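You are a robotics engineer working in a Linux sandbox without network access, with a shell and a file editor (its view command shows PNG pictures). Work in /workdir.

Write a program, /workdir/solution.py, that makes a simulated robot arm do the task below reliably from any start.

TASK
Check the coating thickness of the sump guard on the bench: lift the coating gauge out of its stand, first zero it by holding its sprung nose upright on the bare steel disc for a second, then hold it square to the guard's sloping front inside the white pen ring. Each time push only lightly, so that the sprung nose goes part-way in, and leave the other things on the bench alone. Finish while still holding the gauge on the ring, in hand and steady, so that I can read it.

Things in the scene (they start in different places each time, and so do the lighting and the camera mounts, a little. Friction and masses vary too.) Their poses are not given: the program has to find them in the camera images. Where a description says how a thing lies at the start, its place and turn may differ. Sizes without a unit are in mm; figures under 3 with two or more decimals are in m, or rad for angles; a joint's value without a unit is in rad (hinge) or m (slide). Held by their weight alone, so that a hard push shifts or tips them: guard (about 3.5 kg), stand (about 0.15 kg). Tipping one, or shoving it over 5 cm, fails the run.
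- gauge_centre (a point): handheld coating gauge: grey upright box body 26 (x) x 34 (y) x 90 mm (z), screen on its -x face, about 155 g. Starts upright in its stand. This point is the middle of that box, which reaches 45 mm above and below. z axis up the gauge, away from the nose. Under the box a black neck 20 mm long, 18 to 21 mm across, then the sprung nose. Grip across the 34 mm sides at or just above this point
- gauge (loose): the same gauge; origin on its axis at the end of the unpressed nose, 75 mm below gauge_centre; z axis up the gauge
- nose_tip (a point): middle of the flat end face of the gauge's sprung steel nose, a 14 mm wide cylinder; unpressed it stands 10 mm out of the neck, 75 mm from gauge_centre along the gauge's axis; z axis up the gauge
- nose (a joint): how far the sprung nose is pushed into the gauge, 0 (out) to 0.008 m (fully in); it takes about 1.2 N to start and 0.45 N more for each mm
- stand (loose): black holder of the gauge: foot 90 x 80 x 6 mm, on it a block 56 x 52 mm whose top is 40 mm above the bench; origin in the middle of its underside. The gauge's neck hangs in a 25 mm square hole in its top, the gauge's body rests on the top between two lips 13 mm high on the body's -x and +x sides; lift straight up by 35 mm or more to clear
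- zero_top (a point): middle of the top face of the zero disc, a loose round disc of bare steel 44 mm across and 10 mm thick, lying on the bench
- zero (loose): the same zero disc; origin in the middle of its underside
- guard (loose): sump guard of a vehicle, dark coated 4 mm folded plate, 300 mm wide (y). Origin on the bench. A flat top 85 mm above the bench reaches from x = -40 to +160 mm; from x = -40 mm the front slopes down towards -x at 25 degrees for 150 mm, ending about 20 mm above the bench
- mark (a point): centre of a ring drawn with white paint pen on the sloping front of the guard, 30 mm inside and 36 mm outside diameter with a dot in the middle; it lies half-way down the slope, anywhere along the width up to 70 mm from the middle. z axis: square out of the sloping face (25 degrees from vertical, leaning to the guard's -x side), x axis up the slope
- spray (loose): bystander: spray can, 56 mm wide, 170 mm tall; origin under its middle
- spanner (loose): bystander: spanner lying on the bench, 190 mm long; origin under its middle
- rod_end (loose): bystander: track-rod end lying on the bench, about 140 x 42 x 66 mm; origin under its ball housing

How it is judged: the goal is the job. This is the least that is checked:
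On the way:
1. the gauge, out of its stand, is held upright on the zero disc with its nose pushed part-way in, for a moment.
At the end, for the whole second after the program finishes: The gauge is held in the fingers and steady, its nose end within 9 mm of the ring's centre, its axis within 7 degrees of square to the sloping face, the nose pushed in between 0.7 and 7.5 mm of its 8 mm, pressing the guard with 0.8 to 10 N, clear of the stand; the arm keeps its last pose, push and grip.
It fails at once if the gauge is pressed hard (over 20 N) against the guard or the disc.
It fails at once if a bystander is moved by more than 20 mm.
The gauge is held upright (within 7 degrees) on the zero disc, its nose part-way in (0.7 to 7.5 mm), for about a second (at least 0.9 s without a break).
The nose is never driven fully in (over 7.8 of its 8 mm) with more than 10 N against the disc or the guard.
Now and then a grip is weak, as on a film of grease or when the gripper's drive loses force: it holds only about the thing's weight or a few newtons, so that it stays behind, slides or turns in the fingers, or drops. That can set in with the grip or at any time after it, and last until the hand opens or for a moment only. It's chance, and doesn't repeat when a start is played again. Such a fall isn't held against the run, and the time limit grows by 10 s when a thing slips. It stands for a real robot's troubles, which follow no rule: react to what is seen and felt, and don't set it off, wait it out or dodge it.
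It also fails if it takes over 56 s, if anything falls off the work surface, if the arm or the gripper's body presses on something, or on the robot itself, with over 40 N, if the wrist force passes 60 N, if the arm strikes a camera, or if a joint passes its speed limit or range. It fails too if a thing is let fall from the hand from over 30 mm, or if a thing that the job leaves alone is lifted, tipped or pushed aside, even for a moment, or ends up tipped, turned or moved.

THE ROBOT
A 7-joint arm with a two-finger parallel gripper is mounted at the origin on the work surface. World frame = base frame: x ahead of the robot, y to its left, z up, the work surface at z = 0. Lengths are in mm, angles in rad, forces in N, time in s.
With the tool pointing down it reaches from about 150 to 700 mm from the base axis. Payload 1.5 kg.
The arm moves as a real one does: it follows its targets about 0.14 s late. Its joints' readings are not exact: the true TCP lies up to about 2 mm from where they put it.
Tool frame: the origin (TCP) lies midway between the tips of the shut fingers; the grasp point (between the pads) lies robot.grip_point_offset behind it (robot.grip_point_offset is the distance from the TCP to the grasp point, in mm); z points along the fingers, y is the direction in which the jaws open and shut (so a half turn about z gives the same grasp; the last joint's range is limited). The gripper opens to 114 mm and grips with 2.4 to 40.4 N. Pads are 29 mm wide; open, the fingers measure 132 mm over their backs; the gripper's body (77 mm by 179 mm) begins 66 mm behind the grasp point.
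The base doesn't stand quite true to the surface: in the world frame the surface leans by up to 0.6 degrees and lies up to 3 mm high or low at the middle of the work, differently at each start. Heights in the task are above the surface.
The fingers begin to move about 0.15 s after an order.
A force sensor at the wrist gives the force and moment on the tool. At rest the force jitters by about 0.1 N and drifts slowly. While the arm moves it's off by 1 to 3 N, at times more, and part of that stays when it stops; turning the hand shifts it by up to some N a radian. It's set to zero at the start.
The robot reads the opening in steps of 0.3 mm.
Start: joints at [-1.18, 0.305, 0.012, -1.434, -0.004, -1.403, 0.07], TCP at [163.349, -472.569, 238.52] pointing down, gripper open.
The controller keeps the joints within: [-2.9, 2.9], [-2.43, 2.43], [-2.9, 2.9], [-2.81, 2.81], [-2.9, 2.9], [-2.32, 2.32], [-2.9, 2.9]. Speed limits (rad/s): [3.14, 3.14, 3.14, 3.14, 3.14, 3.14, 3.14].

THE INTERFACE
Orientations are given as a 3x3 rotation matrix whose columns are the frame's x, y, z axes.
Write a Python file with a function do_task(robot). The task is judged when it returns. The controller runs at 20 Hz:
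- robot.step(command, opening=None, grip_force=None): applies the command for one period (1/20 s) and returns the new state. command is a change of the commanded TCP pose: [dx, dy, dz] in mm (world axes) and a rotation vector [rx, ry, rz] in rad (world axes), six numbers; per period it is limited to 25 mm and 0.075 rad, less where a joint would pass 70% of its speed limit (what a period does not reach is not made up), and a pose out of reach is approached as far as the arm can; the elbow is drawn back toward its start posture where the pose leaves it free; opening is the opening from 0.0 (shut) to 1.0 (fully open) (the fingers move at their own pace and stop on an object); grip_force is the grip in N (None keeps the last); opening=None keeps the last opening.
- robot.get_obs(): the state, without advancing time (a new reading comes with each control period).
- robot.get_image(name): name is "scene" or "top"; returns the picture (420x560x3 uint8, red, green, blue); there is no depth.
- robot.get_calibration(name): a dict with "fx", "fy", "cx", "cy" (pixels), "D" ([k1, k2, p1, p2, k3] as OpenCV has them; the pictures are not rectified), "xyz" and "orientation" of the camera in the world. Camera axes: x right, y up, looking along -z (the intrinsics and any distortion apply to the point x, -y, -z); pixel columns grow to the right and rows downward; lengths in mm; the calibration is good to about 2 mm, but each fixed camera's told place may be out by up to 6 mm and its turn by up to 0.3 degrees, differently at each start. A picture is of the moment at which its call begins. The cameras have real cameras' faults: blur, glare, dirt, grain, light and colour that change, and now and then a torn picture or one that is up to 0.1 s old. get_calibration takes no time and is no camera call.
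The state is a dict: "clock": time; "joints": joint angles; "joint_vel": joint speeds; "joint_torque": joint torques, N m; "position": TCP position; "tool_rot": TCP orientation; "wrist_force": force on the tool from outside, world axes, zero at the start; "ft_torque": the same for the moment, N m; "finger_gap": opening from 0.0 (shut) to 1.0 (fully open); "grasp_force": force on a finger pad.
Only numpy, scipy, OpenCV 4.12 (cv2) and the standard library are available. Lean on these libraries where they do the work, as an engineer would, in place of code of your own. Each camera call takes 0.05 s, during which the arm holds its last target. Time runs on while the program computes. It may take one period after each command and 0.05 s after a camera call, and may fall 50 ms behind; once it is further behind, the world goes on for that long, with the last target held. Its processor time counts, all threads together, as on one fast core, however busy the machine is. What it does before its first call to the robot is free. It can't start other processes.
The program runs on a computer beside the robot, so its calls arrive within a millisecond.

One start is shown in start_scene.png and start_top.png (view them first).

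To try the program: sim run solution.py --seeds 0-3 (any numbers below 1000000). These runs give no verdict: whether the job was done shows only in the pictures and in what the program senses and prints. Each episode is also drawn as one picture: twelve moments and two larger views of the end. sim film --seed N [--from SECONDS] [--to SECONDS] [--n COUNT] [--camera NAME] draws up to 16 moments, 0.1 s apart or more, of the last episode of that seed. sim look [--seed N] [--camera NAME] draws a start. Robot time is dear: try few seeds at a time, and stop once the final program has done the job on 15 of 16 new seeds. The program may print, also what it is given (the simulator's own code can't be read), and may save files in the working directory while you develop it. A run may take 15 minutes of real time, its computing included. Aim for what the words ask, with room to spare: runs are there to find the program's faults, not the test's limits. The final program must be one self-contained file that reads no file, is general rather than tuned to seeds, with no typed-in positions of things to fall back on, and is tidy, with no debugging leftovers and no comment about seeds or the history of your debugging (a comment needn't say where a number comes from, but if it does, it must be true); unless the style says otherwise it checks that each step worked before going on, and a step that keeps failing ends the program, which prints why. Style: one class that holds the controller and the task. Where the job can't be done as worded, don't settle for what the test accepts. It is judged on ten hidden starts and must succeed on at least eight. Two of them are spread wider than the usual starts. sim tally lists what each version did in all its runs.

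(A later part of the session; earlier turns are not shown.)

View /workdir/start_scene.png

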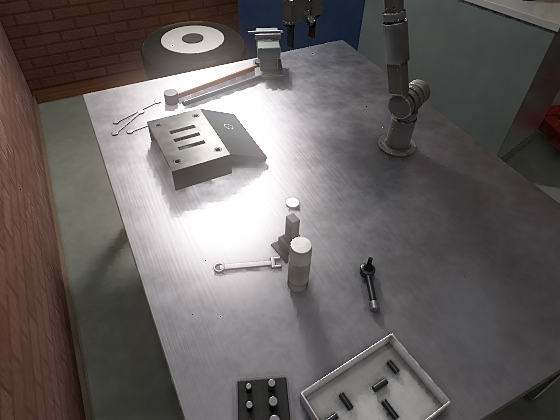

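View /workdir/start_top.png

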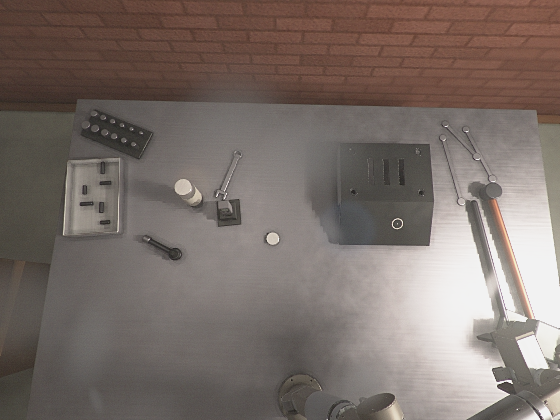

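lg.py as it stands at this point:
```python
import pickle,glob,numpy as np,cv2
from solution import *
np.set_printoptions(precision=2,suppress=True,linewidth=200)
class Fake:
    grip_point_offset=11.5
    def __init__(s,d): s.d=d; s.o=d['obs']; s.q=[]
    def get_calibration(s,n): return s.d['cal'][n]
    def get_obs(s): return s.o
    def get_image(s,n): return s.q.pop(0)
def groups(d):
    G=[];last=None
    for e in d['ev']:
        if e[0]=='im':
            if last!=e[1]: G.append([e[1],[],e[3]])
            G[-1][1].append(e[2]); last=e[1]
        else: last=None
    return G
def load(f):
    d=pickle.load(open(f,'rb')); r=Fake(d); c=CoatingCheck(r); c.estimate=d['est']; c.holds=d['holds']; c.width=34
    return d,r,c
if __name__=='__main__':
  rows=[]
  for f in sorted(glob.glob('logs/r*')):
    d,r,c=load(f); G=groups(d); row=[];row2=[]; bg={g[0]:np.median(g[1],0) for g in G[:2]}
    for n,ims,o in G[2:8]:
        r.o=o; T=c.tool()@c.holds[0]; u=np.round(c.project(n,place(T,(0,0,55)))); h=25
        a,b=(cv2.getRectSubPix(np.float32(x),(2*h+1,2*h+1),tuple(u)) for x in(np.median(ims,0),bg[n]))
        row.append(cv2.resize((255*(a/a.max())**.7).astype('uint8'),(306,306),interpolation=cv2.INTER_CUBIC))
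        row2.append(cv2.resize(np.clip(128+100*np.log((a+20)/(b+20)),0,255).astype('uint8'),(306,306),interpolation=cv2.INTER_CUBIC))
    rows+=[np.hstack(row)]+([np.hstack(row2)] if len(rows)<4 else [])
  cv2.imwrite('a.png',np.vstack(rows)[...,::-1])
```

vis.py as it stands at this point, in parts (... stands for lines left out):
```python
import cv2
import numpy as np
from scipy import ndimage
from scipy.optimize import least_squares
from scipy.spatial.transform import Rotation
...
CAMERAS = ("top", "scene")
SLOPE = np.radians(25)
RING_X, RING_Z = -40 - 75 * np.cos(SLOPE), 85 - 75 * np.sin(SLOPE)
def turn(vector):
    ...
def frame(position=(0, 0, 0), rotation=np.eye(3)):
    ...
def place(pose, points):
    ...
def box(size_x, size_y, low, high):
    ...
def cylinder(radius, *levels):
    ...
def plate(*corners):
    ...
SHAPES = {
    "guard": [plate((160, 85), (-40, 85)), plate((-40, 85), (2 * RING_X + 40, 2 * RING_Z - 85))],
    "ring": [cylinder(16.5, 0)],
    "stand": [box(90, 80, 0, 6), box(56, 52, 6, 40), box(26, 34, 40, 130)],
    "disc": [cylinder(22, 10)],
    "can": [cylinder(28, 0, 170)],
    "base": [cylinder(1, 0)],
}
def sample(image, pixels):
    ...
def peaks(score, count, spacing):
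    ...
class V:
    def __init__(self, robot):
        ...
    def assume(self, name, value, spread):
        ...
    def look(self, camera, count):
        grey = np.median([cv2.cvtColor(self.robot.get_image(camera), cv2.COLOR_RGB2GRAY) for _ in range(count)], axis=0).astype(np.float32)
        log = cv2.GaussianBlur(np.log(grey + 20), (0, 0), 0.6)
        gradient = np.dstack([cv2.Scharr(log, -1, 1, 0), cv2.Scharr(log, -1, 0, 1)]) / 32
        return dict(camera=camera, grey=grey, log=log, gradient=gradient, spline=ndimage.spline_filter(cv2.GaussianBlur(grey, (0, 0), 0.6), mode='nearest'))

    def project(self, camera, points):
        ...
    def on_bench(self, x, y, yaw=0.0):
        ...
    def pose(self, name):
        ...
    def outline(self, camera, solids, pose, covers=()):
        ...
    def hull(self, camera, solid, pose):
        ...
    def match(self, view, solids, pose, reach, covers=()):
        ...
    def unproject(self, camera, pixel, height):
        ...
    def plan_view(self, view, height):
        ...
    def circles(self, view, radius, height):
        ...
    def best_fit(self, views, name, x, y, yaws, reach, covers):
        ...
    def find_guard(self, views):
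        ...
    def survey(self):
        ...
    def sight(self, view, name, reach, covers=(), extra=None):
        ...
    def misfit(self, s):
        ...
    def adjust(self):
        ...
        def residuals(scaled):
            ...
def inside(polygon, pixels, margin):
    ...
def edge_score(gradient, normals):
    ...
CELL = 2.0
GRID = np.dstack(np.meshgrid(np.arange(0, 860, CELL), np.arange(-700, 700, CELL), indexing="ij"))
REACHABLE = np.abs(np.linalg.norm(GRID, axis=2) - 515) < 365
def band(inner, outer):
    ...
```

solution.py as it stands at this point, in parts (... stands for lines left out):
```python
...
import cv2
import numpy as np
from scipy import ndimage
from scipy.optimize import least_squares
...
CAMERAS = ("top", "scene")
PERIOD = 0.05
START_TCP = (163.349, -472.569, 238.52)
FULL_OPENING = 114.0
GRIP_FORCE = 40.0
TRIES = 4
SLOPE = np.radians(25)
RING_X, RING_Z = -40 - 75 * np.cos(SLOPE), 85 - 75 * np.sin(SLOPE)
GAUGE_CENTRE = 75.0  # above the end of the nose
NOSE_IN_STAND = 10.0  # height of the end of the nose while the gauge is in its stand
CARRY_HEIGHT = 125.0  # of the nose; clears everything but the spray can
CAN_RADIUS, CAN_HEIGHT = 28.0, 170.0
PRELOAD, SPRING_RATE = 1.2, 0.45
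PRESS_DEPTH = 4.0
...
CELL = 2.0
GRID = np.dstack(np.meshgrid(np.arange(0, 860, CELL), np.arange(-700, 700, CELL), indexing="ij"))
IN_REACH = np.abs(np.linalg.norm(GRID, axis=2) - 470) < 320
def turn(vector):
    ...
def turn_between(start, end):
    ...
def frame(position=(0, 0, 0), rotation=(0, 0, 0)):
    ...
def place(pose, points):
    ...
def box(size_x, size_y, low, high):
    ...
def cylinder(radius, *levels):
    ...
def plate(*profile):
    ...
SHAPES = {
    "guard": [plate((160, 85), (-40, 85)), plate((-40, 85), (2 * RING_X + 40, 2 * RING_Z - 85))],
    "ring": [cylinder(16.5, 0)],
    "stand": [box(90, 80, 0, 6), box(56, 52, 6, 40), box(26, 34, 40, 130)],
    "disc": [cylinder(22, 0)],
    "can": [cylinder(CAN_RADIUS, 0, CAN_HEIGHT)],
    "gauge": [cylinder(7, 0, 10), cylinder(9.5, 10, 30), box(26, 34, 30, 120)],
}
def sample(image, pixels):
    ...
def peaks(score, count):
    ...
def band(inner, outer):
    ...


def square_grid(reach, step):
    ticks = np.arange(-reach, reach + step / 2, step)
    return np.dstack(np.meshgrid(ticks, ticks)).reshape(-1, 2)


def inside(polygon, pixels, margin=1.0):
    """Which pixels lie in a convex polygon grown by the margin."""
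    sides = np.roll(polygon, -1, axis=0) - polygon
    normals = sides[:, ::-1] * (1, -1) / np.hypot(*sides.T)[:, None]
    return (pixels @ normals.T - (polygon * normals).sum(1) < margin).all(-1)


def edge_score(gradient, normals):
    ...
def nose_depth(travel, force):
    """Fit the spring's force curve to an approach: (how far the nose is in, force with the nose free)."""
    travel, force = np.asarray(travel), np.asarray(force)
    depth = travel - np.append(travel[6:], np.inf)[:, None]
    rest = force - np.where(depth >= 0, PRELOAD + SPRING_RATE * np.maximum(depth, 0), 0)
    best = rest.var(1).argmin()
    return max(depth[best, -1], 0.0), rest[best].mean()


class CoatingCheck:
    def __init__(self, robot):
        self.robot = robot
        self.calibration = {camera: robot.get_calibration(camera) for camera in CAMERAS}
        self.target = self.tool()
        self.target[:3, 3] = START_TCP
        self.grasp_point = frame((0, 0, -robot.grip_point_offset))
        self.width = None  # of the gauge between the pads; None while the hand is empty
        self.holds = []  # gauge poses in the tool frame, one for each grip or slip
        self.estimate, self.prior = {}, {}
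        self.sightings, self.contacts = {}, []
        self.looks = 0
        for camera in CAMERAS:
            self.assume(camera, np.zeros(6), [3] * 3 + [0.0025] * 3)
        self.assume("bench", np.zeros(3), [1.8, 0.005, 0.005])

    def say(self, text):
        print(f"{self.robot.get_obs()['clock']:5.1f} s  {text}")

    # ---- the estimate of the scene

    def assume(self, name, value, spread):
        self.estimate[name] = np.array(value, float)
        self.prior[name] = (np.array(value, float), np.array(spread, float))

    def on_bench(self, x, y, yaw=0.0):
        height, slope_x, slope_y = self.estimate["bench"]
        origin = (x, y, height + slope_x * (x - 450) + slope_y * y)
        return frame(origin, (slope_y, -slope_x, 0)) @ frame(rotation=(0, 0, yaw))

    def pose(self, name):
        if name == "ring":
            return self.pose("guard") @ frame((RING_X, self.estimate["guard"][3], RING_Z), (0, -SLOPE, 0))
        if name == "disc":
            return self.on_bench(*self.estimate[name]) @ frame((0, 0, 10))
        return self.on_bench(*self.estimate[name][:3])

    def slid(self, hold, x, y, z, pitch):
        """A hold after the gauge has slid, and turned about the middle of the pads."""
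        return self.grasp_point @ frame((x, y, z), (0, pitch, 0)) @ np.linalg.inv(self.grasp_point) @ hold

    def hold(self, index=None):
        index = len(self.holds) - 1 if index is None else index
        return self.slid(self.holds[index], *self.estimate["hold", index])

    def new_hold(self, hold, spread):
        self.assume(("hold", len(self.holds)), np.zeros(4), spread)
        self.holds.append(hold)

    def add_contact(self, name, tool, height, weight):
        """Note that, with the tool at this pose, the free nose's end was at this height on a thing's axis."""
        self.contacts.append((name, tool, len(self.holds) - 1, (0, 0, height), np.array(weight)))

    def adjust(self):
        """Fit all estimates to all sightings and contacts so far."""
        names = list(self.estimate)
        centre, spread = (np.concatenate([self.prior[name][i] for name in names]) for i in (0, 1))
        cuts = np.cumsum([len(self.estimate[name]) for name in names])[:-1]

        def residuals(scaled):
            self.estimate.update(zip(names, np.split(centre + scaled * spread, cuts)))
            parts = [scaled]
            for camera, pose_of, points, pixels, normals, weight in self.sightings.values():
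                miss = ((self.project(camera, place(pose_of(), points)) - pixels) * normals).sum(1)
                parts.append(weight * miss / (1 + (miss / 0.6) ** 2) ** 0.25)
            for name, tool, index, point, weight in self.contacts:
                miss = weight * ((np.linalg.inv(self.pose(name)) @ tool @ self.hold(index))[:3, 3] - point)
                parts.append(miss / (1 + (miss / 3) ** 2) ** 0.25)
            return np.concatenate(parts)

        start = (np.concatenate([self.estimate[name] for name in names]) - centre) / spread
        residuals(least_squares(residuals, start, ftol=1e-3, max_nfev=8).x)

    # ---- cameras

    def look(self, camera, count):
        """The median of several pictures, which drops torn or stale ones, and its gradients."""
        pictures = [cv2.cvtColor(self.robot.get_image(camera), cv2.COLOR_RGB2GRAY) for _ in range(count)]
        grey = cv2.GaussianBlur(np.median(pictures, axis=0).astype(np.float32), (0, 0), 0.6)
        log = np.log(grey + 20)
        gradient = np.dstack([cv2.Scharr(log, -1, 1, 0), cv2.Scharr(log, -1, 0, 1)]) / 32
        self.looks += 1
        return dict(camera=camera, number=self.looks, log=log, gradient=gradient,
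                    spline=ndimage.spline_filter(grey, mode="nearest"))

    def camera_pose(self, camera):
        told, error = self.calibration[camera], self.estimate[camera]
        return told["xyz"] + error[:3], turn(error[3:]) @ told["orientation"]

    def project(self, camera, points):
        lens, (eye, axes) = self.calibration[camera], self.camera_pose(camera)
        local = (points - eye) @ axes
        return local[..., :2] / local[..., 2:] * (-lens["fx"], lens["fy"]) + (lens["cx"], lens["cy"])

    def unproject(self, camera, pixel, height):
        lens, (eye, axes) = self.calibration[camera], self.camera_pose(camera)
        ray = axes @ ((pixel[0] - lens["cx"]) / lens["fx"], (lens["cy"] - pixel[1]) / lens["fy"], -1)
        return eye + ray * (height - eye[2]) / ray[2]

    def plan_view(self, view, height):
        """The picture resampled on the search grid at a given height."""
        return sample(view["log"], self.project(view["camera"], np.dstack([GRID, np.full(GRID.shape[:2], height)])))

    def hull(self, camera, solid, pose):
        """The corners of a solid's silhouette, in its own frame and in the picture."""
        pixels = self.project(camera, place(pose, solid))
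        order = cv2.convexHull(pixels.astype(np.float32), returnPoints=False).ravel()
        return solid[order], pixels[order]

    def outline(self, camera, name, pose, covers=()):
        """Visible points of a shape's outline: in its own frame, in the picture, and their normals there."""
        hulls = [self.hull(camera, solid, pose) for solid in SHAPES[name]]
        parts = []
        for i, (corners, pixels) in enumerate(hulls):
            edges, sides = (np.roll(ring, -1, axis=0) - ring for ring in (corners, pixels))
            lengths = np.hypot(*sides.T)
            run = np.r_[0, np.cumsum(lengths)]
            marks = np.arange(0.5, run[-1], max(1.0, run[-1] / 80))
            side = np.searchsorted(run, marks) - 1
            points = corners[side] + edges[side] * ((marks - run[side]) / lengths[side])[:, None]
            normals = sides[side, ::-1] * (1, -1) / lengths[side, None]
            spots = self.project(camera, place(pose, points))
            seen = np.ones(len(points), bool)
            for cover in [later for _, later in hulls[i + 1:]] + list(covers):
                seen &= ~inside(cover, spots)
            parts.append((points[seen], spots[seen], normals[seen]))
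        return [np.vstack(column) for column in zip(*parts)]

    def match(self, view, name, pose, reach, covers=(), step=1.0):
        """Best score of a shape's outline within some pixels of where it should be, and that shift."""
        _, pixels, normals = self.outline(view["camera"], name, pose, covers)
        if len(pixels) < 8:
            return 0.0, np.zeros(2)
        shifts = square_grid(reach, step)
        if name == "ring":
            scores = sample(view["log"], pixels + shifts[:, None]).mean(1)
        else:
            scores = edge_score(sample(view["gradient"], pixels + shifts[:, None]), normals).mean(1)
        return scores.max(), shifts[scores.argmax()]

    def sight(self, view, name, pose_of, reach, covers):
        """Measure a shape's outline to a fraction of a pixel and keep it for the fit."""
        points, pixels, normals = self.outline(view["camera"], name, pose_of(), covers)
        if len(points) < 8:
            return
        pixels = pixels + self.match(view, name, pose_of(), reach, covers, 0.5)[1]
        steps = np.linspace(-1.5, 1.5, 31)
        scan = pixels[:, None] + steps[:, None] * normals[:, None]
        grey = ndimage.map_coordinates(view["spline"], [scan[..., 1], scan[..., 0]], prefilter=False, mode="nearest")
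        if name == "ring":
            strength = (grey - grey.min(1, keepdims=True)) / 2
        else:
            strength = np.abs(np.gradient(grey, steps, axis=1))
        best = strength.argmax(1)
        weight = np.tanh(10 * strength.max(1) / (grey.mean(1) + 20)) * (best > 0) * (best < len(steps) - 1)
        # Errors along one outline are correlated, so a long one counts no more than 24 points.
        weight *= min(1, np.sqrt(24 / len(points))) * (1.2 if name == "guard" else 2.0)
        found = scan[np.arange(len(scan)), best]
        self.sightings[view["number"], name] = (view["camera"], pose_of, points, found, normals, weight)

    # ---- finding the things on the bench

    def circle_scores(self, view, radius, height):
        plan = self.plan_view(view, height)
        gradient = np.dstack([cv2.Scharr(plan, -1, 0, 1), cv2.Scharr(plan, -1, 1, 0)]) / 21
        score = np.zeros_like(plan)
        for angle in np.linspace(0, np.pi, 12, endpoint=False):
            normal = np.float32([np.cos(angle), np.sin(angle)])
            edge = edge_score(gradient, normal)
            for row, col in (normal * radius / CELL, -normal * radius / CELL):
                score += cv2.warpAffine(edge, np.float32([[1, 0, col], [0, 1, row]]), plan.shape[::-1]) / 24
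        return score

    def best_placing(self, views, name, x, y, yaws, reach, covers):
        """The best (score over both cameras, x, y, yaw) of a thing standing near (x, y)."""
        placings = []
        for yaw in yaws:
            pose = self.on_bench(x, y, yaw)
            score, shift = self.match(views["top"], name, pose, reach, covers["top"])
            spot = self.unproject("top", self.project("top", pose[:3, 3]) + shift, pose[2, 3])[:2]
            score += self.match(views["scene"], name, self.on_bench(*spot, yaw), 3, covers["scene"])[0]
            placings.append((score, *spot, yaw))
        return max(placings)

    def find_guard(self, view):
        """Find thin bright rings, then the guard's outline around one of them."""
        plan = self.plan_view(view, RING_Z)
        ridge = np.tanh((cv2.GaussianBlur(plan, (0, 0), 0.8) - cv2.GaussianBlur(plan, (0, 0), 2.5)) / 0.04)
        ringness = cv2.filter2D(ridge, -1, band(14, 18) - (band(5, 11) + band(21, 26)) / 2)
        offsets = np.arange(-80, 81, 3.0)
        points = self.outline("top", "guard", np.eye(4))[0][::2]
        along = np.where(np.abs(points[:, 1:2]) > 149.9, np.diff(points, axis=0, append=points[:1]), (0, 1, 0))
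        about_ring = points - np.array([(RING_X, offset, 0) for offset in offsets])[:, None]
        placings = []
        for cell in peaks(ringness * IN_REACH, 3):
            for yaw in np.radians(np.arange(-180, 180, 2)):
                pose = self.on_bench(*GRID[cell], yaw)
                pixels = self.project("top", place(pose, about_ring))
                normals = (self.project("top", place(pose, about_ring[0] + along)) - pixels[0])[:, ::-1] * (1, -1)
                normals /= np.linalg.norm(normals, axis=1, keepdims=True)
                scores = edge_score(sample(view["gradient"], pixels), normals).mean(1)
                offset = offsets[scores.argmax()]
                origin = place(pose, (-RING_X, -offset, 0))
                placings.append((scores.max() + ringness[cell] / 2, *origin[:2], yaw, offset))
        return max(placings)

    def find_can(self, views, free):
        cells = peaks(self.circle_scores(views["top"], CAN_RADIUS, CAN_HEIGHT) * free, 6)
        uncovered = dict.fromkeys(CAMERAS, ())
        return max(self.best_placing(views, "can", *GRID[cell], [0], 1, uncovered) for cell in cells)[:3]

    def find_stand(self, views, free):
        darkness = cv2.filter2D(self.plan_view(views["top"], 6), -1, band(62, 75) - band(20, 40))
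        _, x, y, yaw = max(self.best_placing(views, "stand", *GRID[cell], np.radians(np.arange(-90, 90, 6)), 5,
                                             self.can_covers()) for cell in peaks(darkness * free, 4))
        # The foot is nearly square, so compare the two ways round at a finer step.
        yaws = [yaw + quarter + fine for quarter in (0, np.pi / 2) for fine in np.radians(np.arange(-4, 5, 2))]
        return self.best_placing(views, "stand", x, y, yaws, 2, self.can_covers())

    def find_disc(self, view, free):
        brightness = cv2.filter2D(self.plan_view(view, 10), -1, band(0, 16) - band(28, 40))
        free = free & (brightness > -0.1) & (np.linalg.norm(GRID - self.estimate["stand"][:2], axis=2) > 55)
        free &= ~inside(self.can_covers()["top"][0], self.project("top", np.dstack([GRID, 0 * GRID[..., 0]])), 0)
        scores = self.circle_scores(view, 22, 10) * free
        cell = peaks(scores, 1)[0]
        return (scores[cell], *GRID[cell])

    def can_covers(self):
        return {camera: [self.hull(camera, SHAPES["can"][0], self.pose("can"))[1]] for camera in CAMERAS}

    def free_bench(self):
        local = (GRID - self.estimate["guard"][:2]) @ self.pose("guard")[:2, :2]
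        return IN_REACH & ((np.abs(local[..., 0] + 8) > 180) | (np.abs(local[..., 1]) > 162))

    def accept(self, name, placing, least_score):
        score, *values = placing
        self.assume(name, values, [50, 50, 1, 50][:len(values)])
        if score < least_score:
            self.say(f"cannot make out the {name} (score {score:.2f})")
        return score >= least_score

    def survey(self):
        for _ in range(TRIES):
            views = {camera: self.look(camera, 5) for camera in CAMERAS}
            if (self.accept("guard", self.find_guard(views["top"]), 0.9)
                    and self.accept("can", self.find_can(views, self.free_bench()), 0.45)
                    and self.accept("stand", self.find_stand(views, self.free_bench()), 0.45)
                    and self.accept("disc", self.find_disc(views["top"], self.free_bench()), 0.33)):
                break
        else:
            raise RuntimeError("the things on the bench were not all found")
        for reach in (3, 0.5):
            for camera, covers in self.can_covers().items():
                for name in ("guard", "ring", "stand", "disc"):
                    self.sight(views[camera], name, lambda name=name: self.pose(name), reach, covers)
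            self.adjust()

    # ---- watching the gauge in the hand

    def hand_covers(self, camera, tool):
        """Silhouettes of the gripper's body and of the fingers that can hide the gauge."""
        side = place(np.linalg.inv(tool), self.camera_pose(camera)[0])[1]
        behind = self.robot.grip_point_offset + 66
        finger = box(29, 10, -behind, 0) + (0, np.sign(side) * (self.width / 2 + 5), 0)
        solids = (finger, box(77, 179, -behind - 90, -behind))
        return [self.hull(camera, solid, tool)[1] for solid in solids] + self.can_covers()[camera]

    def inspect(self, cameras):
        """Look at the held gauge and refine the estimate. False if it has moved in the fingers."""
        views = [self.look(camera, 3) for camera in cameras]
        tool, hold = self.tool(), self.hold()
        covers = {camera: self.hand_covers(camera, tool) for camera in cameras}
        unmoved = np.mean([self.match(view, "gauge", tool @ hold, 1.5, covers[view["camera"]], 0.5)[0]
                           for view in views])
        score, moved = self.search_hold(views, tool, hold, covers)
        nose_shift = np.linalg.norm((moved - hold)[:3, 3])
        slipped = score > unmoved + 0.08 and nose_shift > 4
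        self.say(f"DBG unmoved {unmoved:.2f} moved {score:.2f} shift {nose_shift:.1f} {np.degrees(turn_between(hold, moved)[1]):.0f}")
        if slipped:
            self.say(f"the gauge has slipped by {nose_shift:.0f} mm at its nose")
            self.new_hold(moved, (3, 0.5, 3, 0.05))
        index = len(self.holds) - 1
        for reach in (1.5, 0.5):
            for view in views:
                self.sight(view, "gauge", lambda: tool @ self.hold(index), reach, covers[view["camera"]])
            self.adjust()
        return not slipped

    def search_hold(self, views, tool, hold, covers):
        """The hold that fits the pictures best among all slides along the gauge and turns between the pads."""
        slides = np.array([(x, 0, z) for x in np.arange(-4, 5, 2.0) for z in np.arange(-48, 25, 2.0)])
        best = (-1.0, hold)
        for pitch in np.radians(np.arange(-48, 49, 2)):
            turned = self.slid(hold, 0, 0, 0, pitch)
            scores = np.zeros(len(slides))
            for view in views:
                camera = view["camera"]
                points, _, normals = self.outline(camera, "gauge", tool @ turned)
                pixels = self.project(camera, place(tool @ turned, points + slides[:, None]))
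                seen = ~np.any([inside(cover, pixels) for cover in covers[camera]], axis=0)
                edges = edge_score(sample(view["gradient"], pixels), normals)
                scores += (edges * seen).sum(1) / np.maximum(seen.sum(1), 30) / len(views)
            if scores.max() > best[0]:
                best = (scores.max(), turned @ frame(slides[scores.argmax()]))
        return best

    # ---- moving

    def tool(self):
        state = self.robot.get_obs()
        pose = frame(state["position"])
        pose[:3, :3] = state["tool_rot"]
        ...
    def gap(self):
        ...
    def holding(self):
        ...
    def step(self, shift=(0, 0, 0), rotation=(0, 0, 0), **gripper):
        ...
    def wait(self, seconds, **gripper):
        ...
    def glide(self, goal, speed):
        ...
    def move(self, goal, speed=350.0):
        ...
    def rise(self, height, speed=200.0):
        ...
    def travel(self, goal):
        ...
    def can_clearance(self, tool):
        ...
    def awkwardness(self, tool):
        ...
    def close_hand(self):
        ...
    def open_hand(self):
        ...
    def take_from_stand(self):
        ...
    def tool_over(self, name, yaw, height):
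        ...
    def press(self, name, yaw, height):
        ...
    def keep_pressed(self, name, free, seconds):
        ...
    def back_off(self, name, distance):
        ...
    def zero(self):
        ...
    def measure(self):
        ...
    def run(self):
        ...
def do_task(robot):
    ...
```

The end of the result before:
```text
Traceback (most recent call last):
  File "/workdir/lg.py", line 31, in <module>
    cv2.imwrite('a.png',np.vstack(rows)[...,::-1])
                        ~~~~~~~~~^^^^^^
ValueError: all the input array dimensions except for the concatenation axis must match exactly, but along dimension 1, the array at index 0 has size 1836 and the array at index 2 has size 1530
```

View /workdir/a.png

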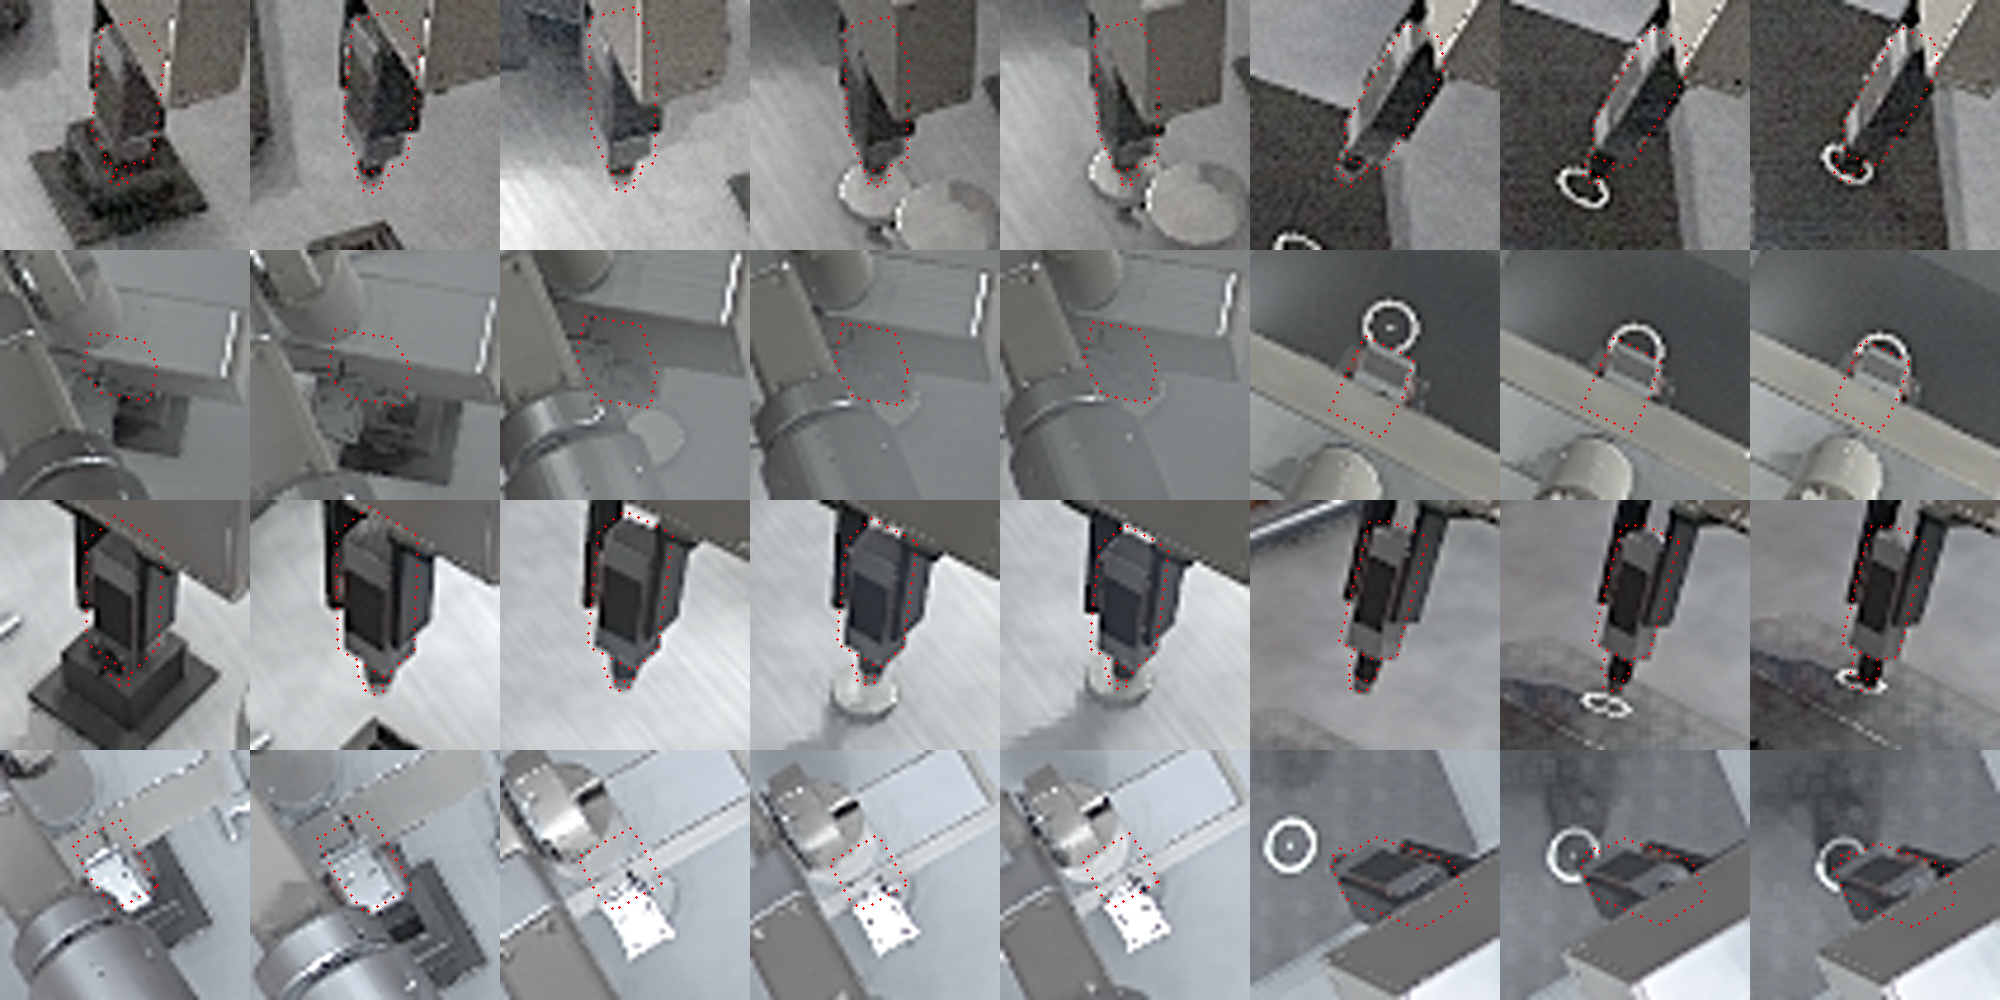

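```bash
cd /workdir; sed -i "s|cv2.imwrite('a.png',np.vstack(rows)|cv2.imwrite('a.png',np.vstack([np.pad(x,((0,0),(0,1836-x.shape[1]),(0,0))) for x in rows])|" lg.py; python3 lg.py
```

View /workdir/a.png

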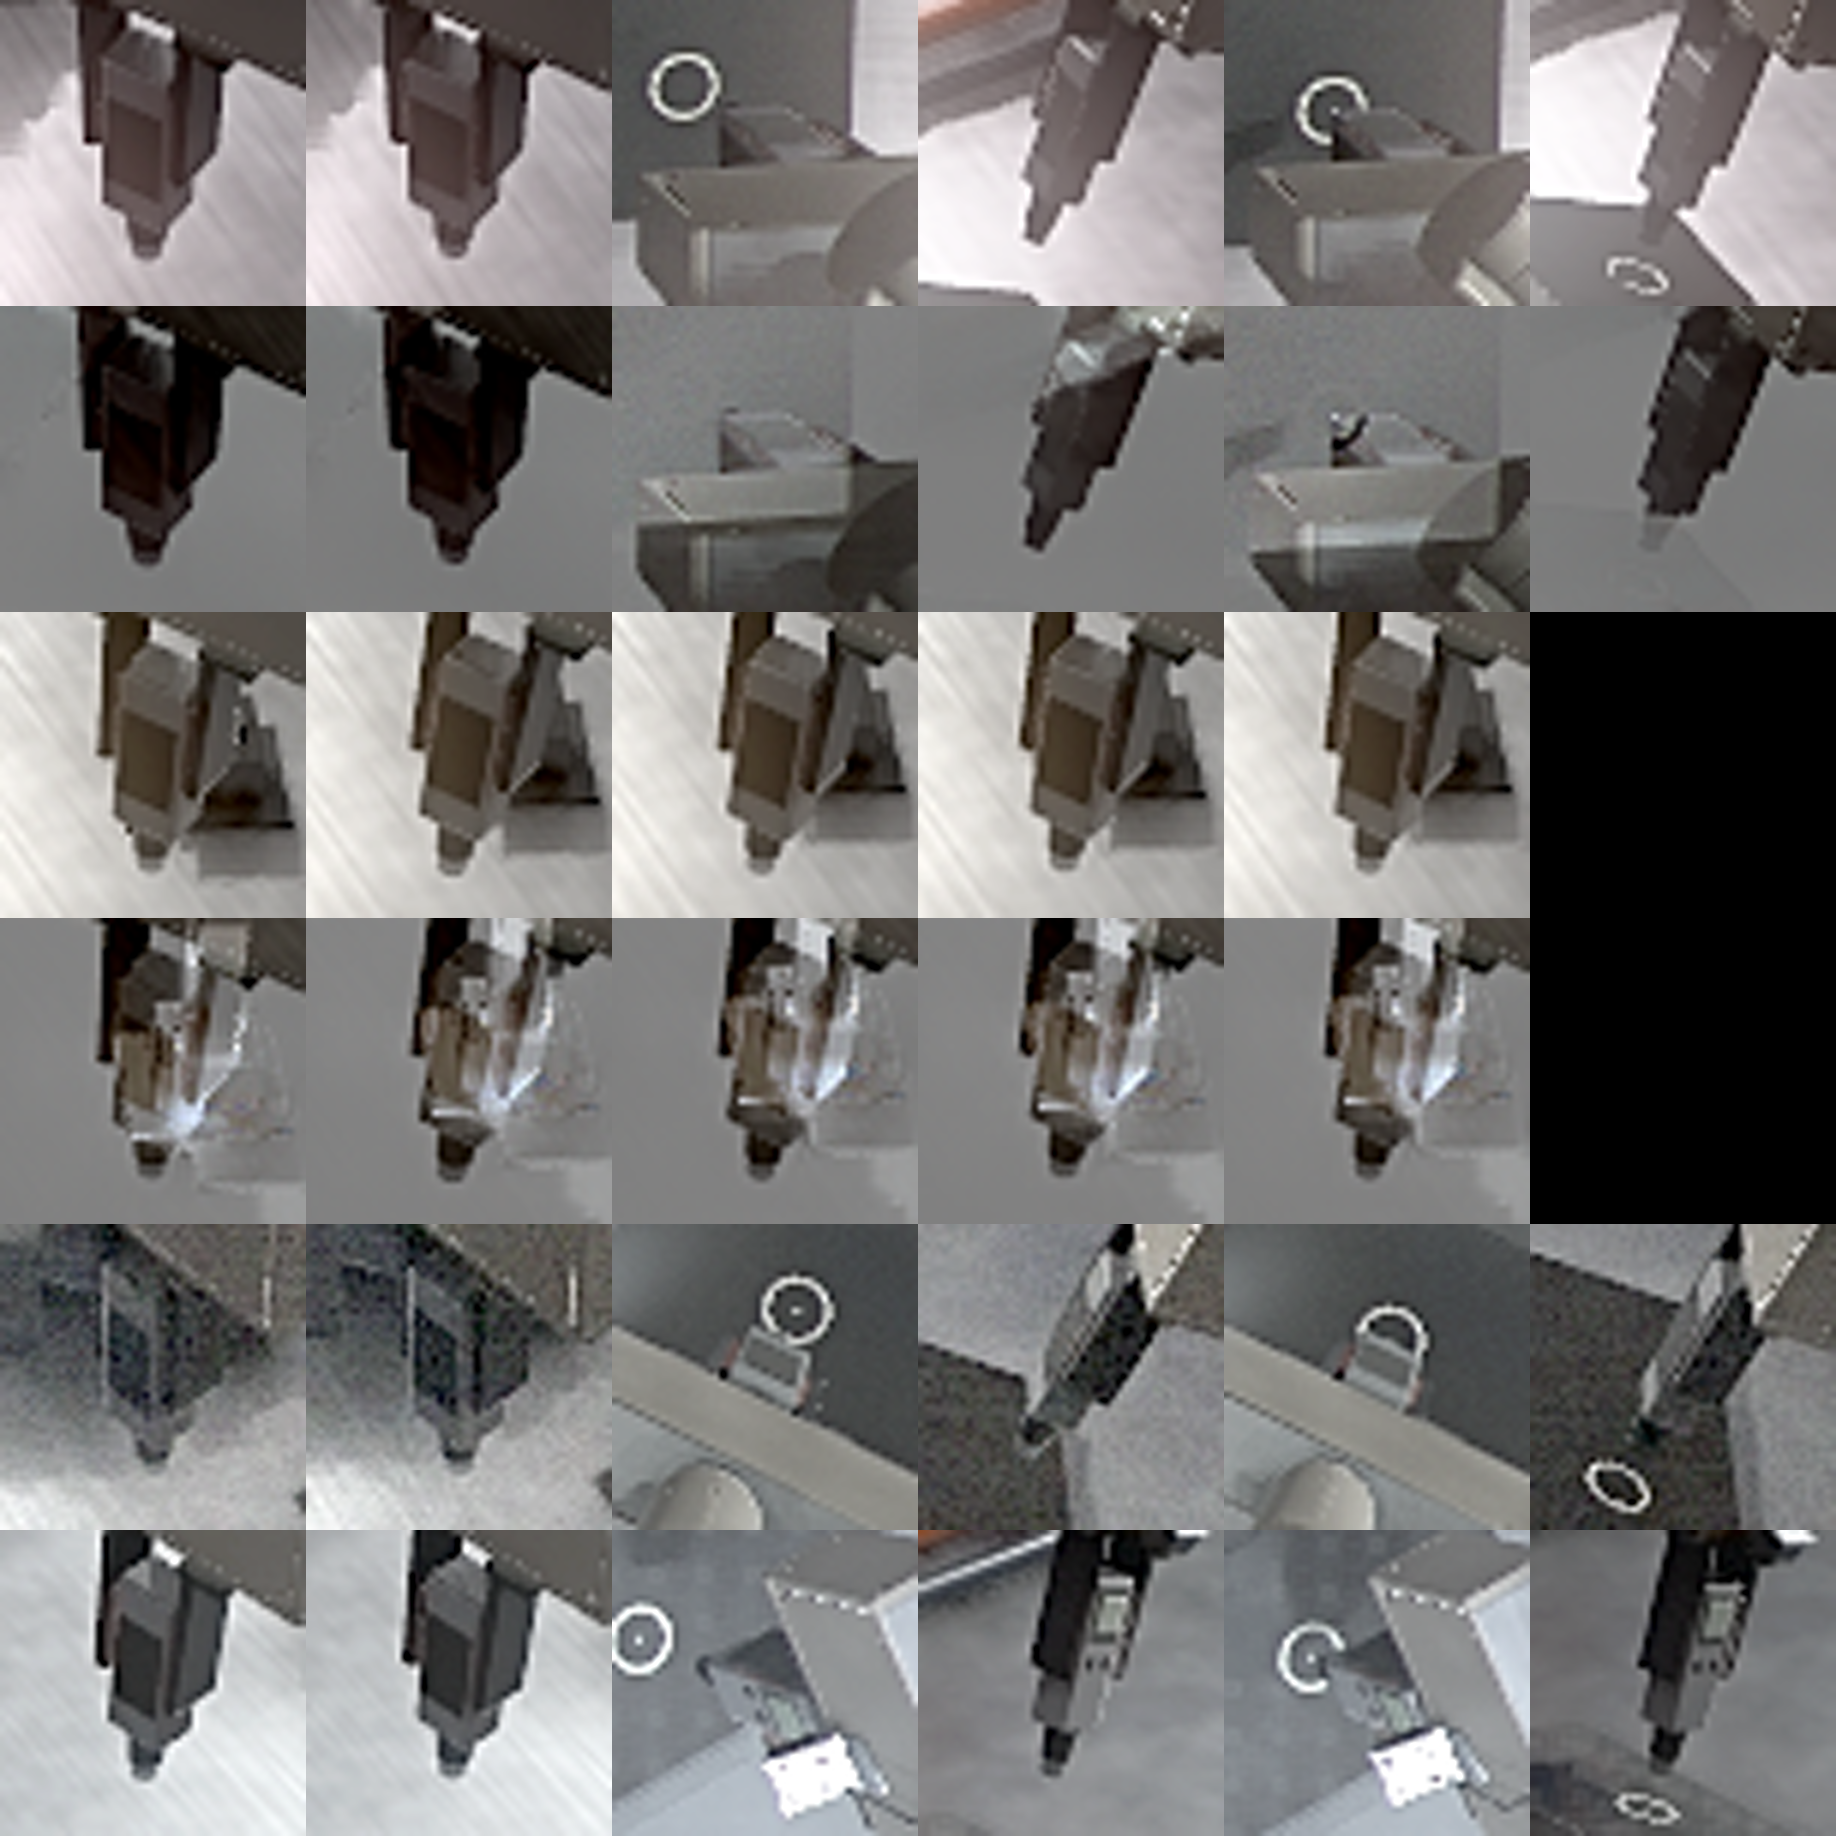

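```bash
cd /workdir; python3 - <<'E'
s=open('solution.py').read()
a=s.index('    def hand_covers'); b=s.index('    # ---- moving')
s=s[:a]+'''    def gauge_patches(self, camera, pose, spacing):
        """Picture points of each evenly shaded patch of the gauge that faces the camera."""
        eye = place(np.linalg.inv(pose), self.camera_pose(camera)[0])
        nose, neck, body = SHAPES["gauge"]
        faces = [body[body[:, axis] == body[np.argmin(np.linalg.norm(body - eye, axis=1)), axis]] for axis in range(3)]
        panel = box(0, 26, 42, 94) + (13 * np.sign(eye[0]), 0, 0)
        solids = [panel, *faces, neck, nose] if eye[2] > 30 else [nose, neck, panel, *faces]
        hulls = [self.hull(camera, solid, pose)[1] for solid in solids]
        pixels = pixel_grid(np.vstack(hulls), 0, spacing).reshape(-1, 2)
        patches = []
        for hull in hulls:
            within = inside(hull, pixels, 0)
            patches.append(pixels[within])
            pixels = pixels[~within]
        return [patch for patch in patches if len(patch) > 3]

    def evidence(self, view, tool):
        """Per pixel: the grey level, how badly it fits the scene without the gauge, and whether it counts."""
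        camera, grey = view["camera"], view["grey"]
        behind = self.robot.grip_point_offset + 66
        side = np.sign(place(np.linalg.inv(tool), self.camera_pose(camera)[0])[1])
        near, far = (self.hull(camera, box(29, 11, -behind, 0) + (0, way * (self.width / 2 + 5.5), 0), tool)[1]
                     for way in (side, -side))
        hidden = [near, self.hull(camera, box(77, 179, -behind - 120, -behind + 6), tool)[1], *self.can_covers()[camera]]
        hidden += [self.hull(camera, solid, self.pose("stand"))[1] for solid in SHAPES["stand"]]
        counts = 1 - fill(grey.shape, hidden)
        # Lighting changes and flicker bands are taken out row by row.
        column = int(self.project(camera, tool[:3, 3])[0])
        ratio = ((grey + 5) / (self.background[camera] + 5))[:, max(column - 90, 0):column + 90]
        change = grey + 5 - (self.background[camera] + 5) * np.median(ratio, axis=1, keepdims=True)
        scale = 4 + 2 * np.median(np.abs(change))
        misfit = np.log1p((change / scale) ** 2)
        finger = fill(grey.shape, [far]) > 0
        misfit[finger] = np.minimum(misfit[finger], 1.0)
        return dict(camera=camera, layers=np.dstack([grey / scale, misfit, counts]).astype(np.float32))

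    def gauge_scores(self, evidence, pose, shifts, spacing):
        """For each shift in the picture, how much better the gauge explains its pixels than the background does."""
        scores = np.zeros(len(shifts))
        for patch in self.gauge_patches(evidence["camera"], pose, spacing):
            grey, misfit, counts = np.moveaxis(sample(evidence["layers"], patch + shifts[:, None]), -1, 0)
            shade = (grey * counts).sum(1, keepdims=True) / (counts.sum(1, keepdims=True) + 1e-3)
            scores += ((misfit - np.log1p((grey - shade) ** 2 / 2) - 0.5) * counts).sum(1)
        return scores * spacing ** 2

    def search_hold(self, evidences, tool, hold, pitches, slides, spacing):
        """The best (score, hold) among some turns between the pads and slides along them."""
        best = (-np.inf, hold)
        for pitch in np.radians(pitches):
            turned = self.slid(hold, 0, 0, 0, pitch)
            scores = np.zeros(len(slides))
            for evidence in evidences:
                moved, still = (self.project(evidence["camera"], place(tool @ turned, points + (0, 0, 40)))
                                for points in (slides, np.zeros(3)))
                scores += self.gauge_scores(evidence, tool @ turned, moved - still, spacing)
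            if scores.max() > best[0]:
                best = (scores.max(), turned @ frame(slides[scores.argmax()]))
        return best

'''+s[b:]
s=s.replace('''def inside(''','''def pixel_grid(pixels, margin, spacing):
    low, high = pixels.min(0) - margin, pixels.max(0) + margin
    return np.dstack(np.meshgrid(np.arange(low[0], high[0], spacing), np.arange(low[1], high[1], spacing)))


def fill(shape, polygons):
    """A mask of some convex polygons, each grown by about a pixel."""
    mask = np.zeros(shape, np.uint8)
    for polygon in polygons:
        cv2.fillConvexPoly(mask, np.int32(polygon * 16), 1, shift=4)
    return cv2.dilate(mask, cv2.getStructuringElement(cv2.MORPH_CROSS, (3, 3)))


def slide_grid(across, along):
    return np.array([(x, 0.0, z) for x in across for z in along])


def inside(''')
s=s.replace('''        grey = cv2.GaussianBlur(np.median(pictures, axis=0).astype(np.float32), (0, 0), 0.6)
        log = np.log(grey + 20)''','''        grey = np.median(pictures, axis=0).astype(np.float32)
        smooth = cv2.GaussianBlur(grey, (0, 0), 0.6)
        log = np.log(smooth + 20)''').replace("log=log,","grey=grey, log=log,").replace("spline_filter(grey","spline_filter(smooth")
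open('solution.py','w').write(s)
E
cat > t3.py <<'E'
from lg import *
import time
rows=[]
for f in sorted(glob.glob('logs/r*')):
    d,r,c=load(f); G=groups(d); row=[]; c.background={}
    for n,ims,o in G[:2]: r.q=list(ims); c.background[n]=c.look(n,len(ims))['grey']
    print(f)
    for n,ims,o in G[2:8]:
        r.o=o; r.q=list(ims); v=c.look(n,len(ims)); tool=c.tool(); H=c.holds[0]; t=time.process_time()
        e=c.evidence(v,tool); sh=square_grid(3,.25); s=c.gauge_scores(e,tool@H,sh,.5); b=sh[s.argmax()]
        s1,h=c.search_hold([e],tool,H,np.arange(-48,49,4),slide_grid((-4,0,4),np.arange(-48,25,3)),1)
        s2,h=c.search_hold([e],tool,h,np.arange(-4,5,1),slide_grid(np.arange(-4,5,1),np.arange(-3,4,1)),.5)
        print(n,'%.0f'%s.max(),b,'search %.0f %.0f'%(s1,s2),(h-H)[:3,3],np.degrees(turn_between(H,h)[1]).round(1),'%.2f'%(time.process_time()-t))
        u=np.round(c.project(n,place(tool@H,(0,0,55)))); k=25
        a=cv2.getRectSubPix(v['grey'],(51,51),tuple(u)); m=cv2.getRectSubPix(e['layers'][...,2].copy(),(51,51),tuple(u))
        im=(255*(a/a.max())**.7)[...,None]*np.dstack([.6+.4*m,1+0*m,1+0*m]); im=cv2.resize(im.astype('uint8'),(306,306),interpolation=cv2.INTER_CUBIC)
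        for p in c.gauge_patches(n,tool@H,.2): cv2.polylines(im,[cv2.convexHull(np.int32((p+b-u+25.5)*6))],True,(255,0,0))
        row.append(im)
    rows.append(np.hstack(row))
cv2.imwrite('a.png',np.vstack([np.pad(x,((0,0),(0,1836-x.shape[1]),(0,0))) for x in rows])[...,::-1])
E
python3 t3.py
```

View /workdir/a.png

```text
logs/r216448879.pk
scene 986 [-0.5  0. ] search 1023 994 [ 4.82 -0.   -2.15] 3.0 0.39
scene 941 [-0.5  0. ] search 971 953 [ 3.27 -0.   -2.05] 1.0 0.33
top 1 [ 3.   -2.75] search 16 9 [-36.64  -0.   -31.33] -41.0 0.28
scene 490 [-0.75 -0.5 ] search 496 494 [ 3. -0. -1.] 0.0 0.22
top 1 [-0.75 -1.25] search 4 1 [3.38 0.   3.95] 1.0 0.33
scene 444 [-0.5  -0.25] search 462 450 [ 2.31  0.   -0.03] 1.0 0.29
logs/r216455211.pk
scene 57 [1.75 0.75] search 48 57 [-11.6    0.    12.51] -3.0 0.35
scene 190 [1.75 1.  ] search 167 185 [-13.98   0.    10.23] -4.0 0.37
scene 285 [1.75 1.  ] search 278 280 [-14.05   0.    11.23] -4.0 0.47
scene 209 [1.75 1.  ] search 191 191 [-12.97   0.    10.11] -6.0 0.41
scene 276 [1.75 1.  ] search 259 268 [-14.12   0.    12.23] -4.0 0.50
logs/r216457867.pk
scene 141 [-0.5 -1. ] search 137 142 [ 2. -0. -7.] 0.0 0.40
scene 194 [-0.25 -0.5 ] search 192 194 [ 2. -0. -3.] 0.0 0.37
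top 6 [-0.5  -0.75] search 5 4 [  5.23  -0.   -11.14] 2.0 0.16
scene 61 [ 0.   -1.25] search 67 62 [ 0.56 -0.   -4.94] -2.0 0.31
top 3 [-0.75 -1.  ] search 7 6 [ 14.93  -0.   -23.99] 12.0 0.41
scene 38 [ 0.5  -0.75] search 37 40 [-0. -0. -4.] 0.0 0.31
logs/r216460843.pk
scene 563 [ 0.25 -0.75] search 548 560 [-1. -0. -2.] 0.0 0.37
scene 526 [ 0.25 -0.75] search 504 528 [-1. -0. -2.] 0.0 0.37
top 42 [0.  0.5] search 41 43 [-3.96 -0.   -4.1 ] -4.0 0.25
scene 118 [0.25 0.  ] search 120 119 [-2.31  0.   -0.03] -1.0 0.27
top 30 [0.   0.75] search 30 29 [-4.33 -0.   -5.07] -6.0 0.38
scene 234 [0.25 0.  ] search 228 237 [-2.62  0.   -0.05] -2.0 0.33
```

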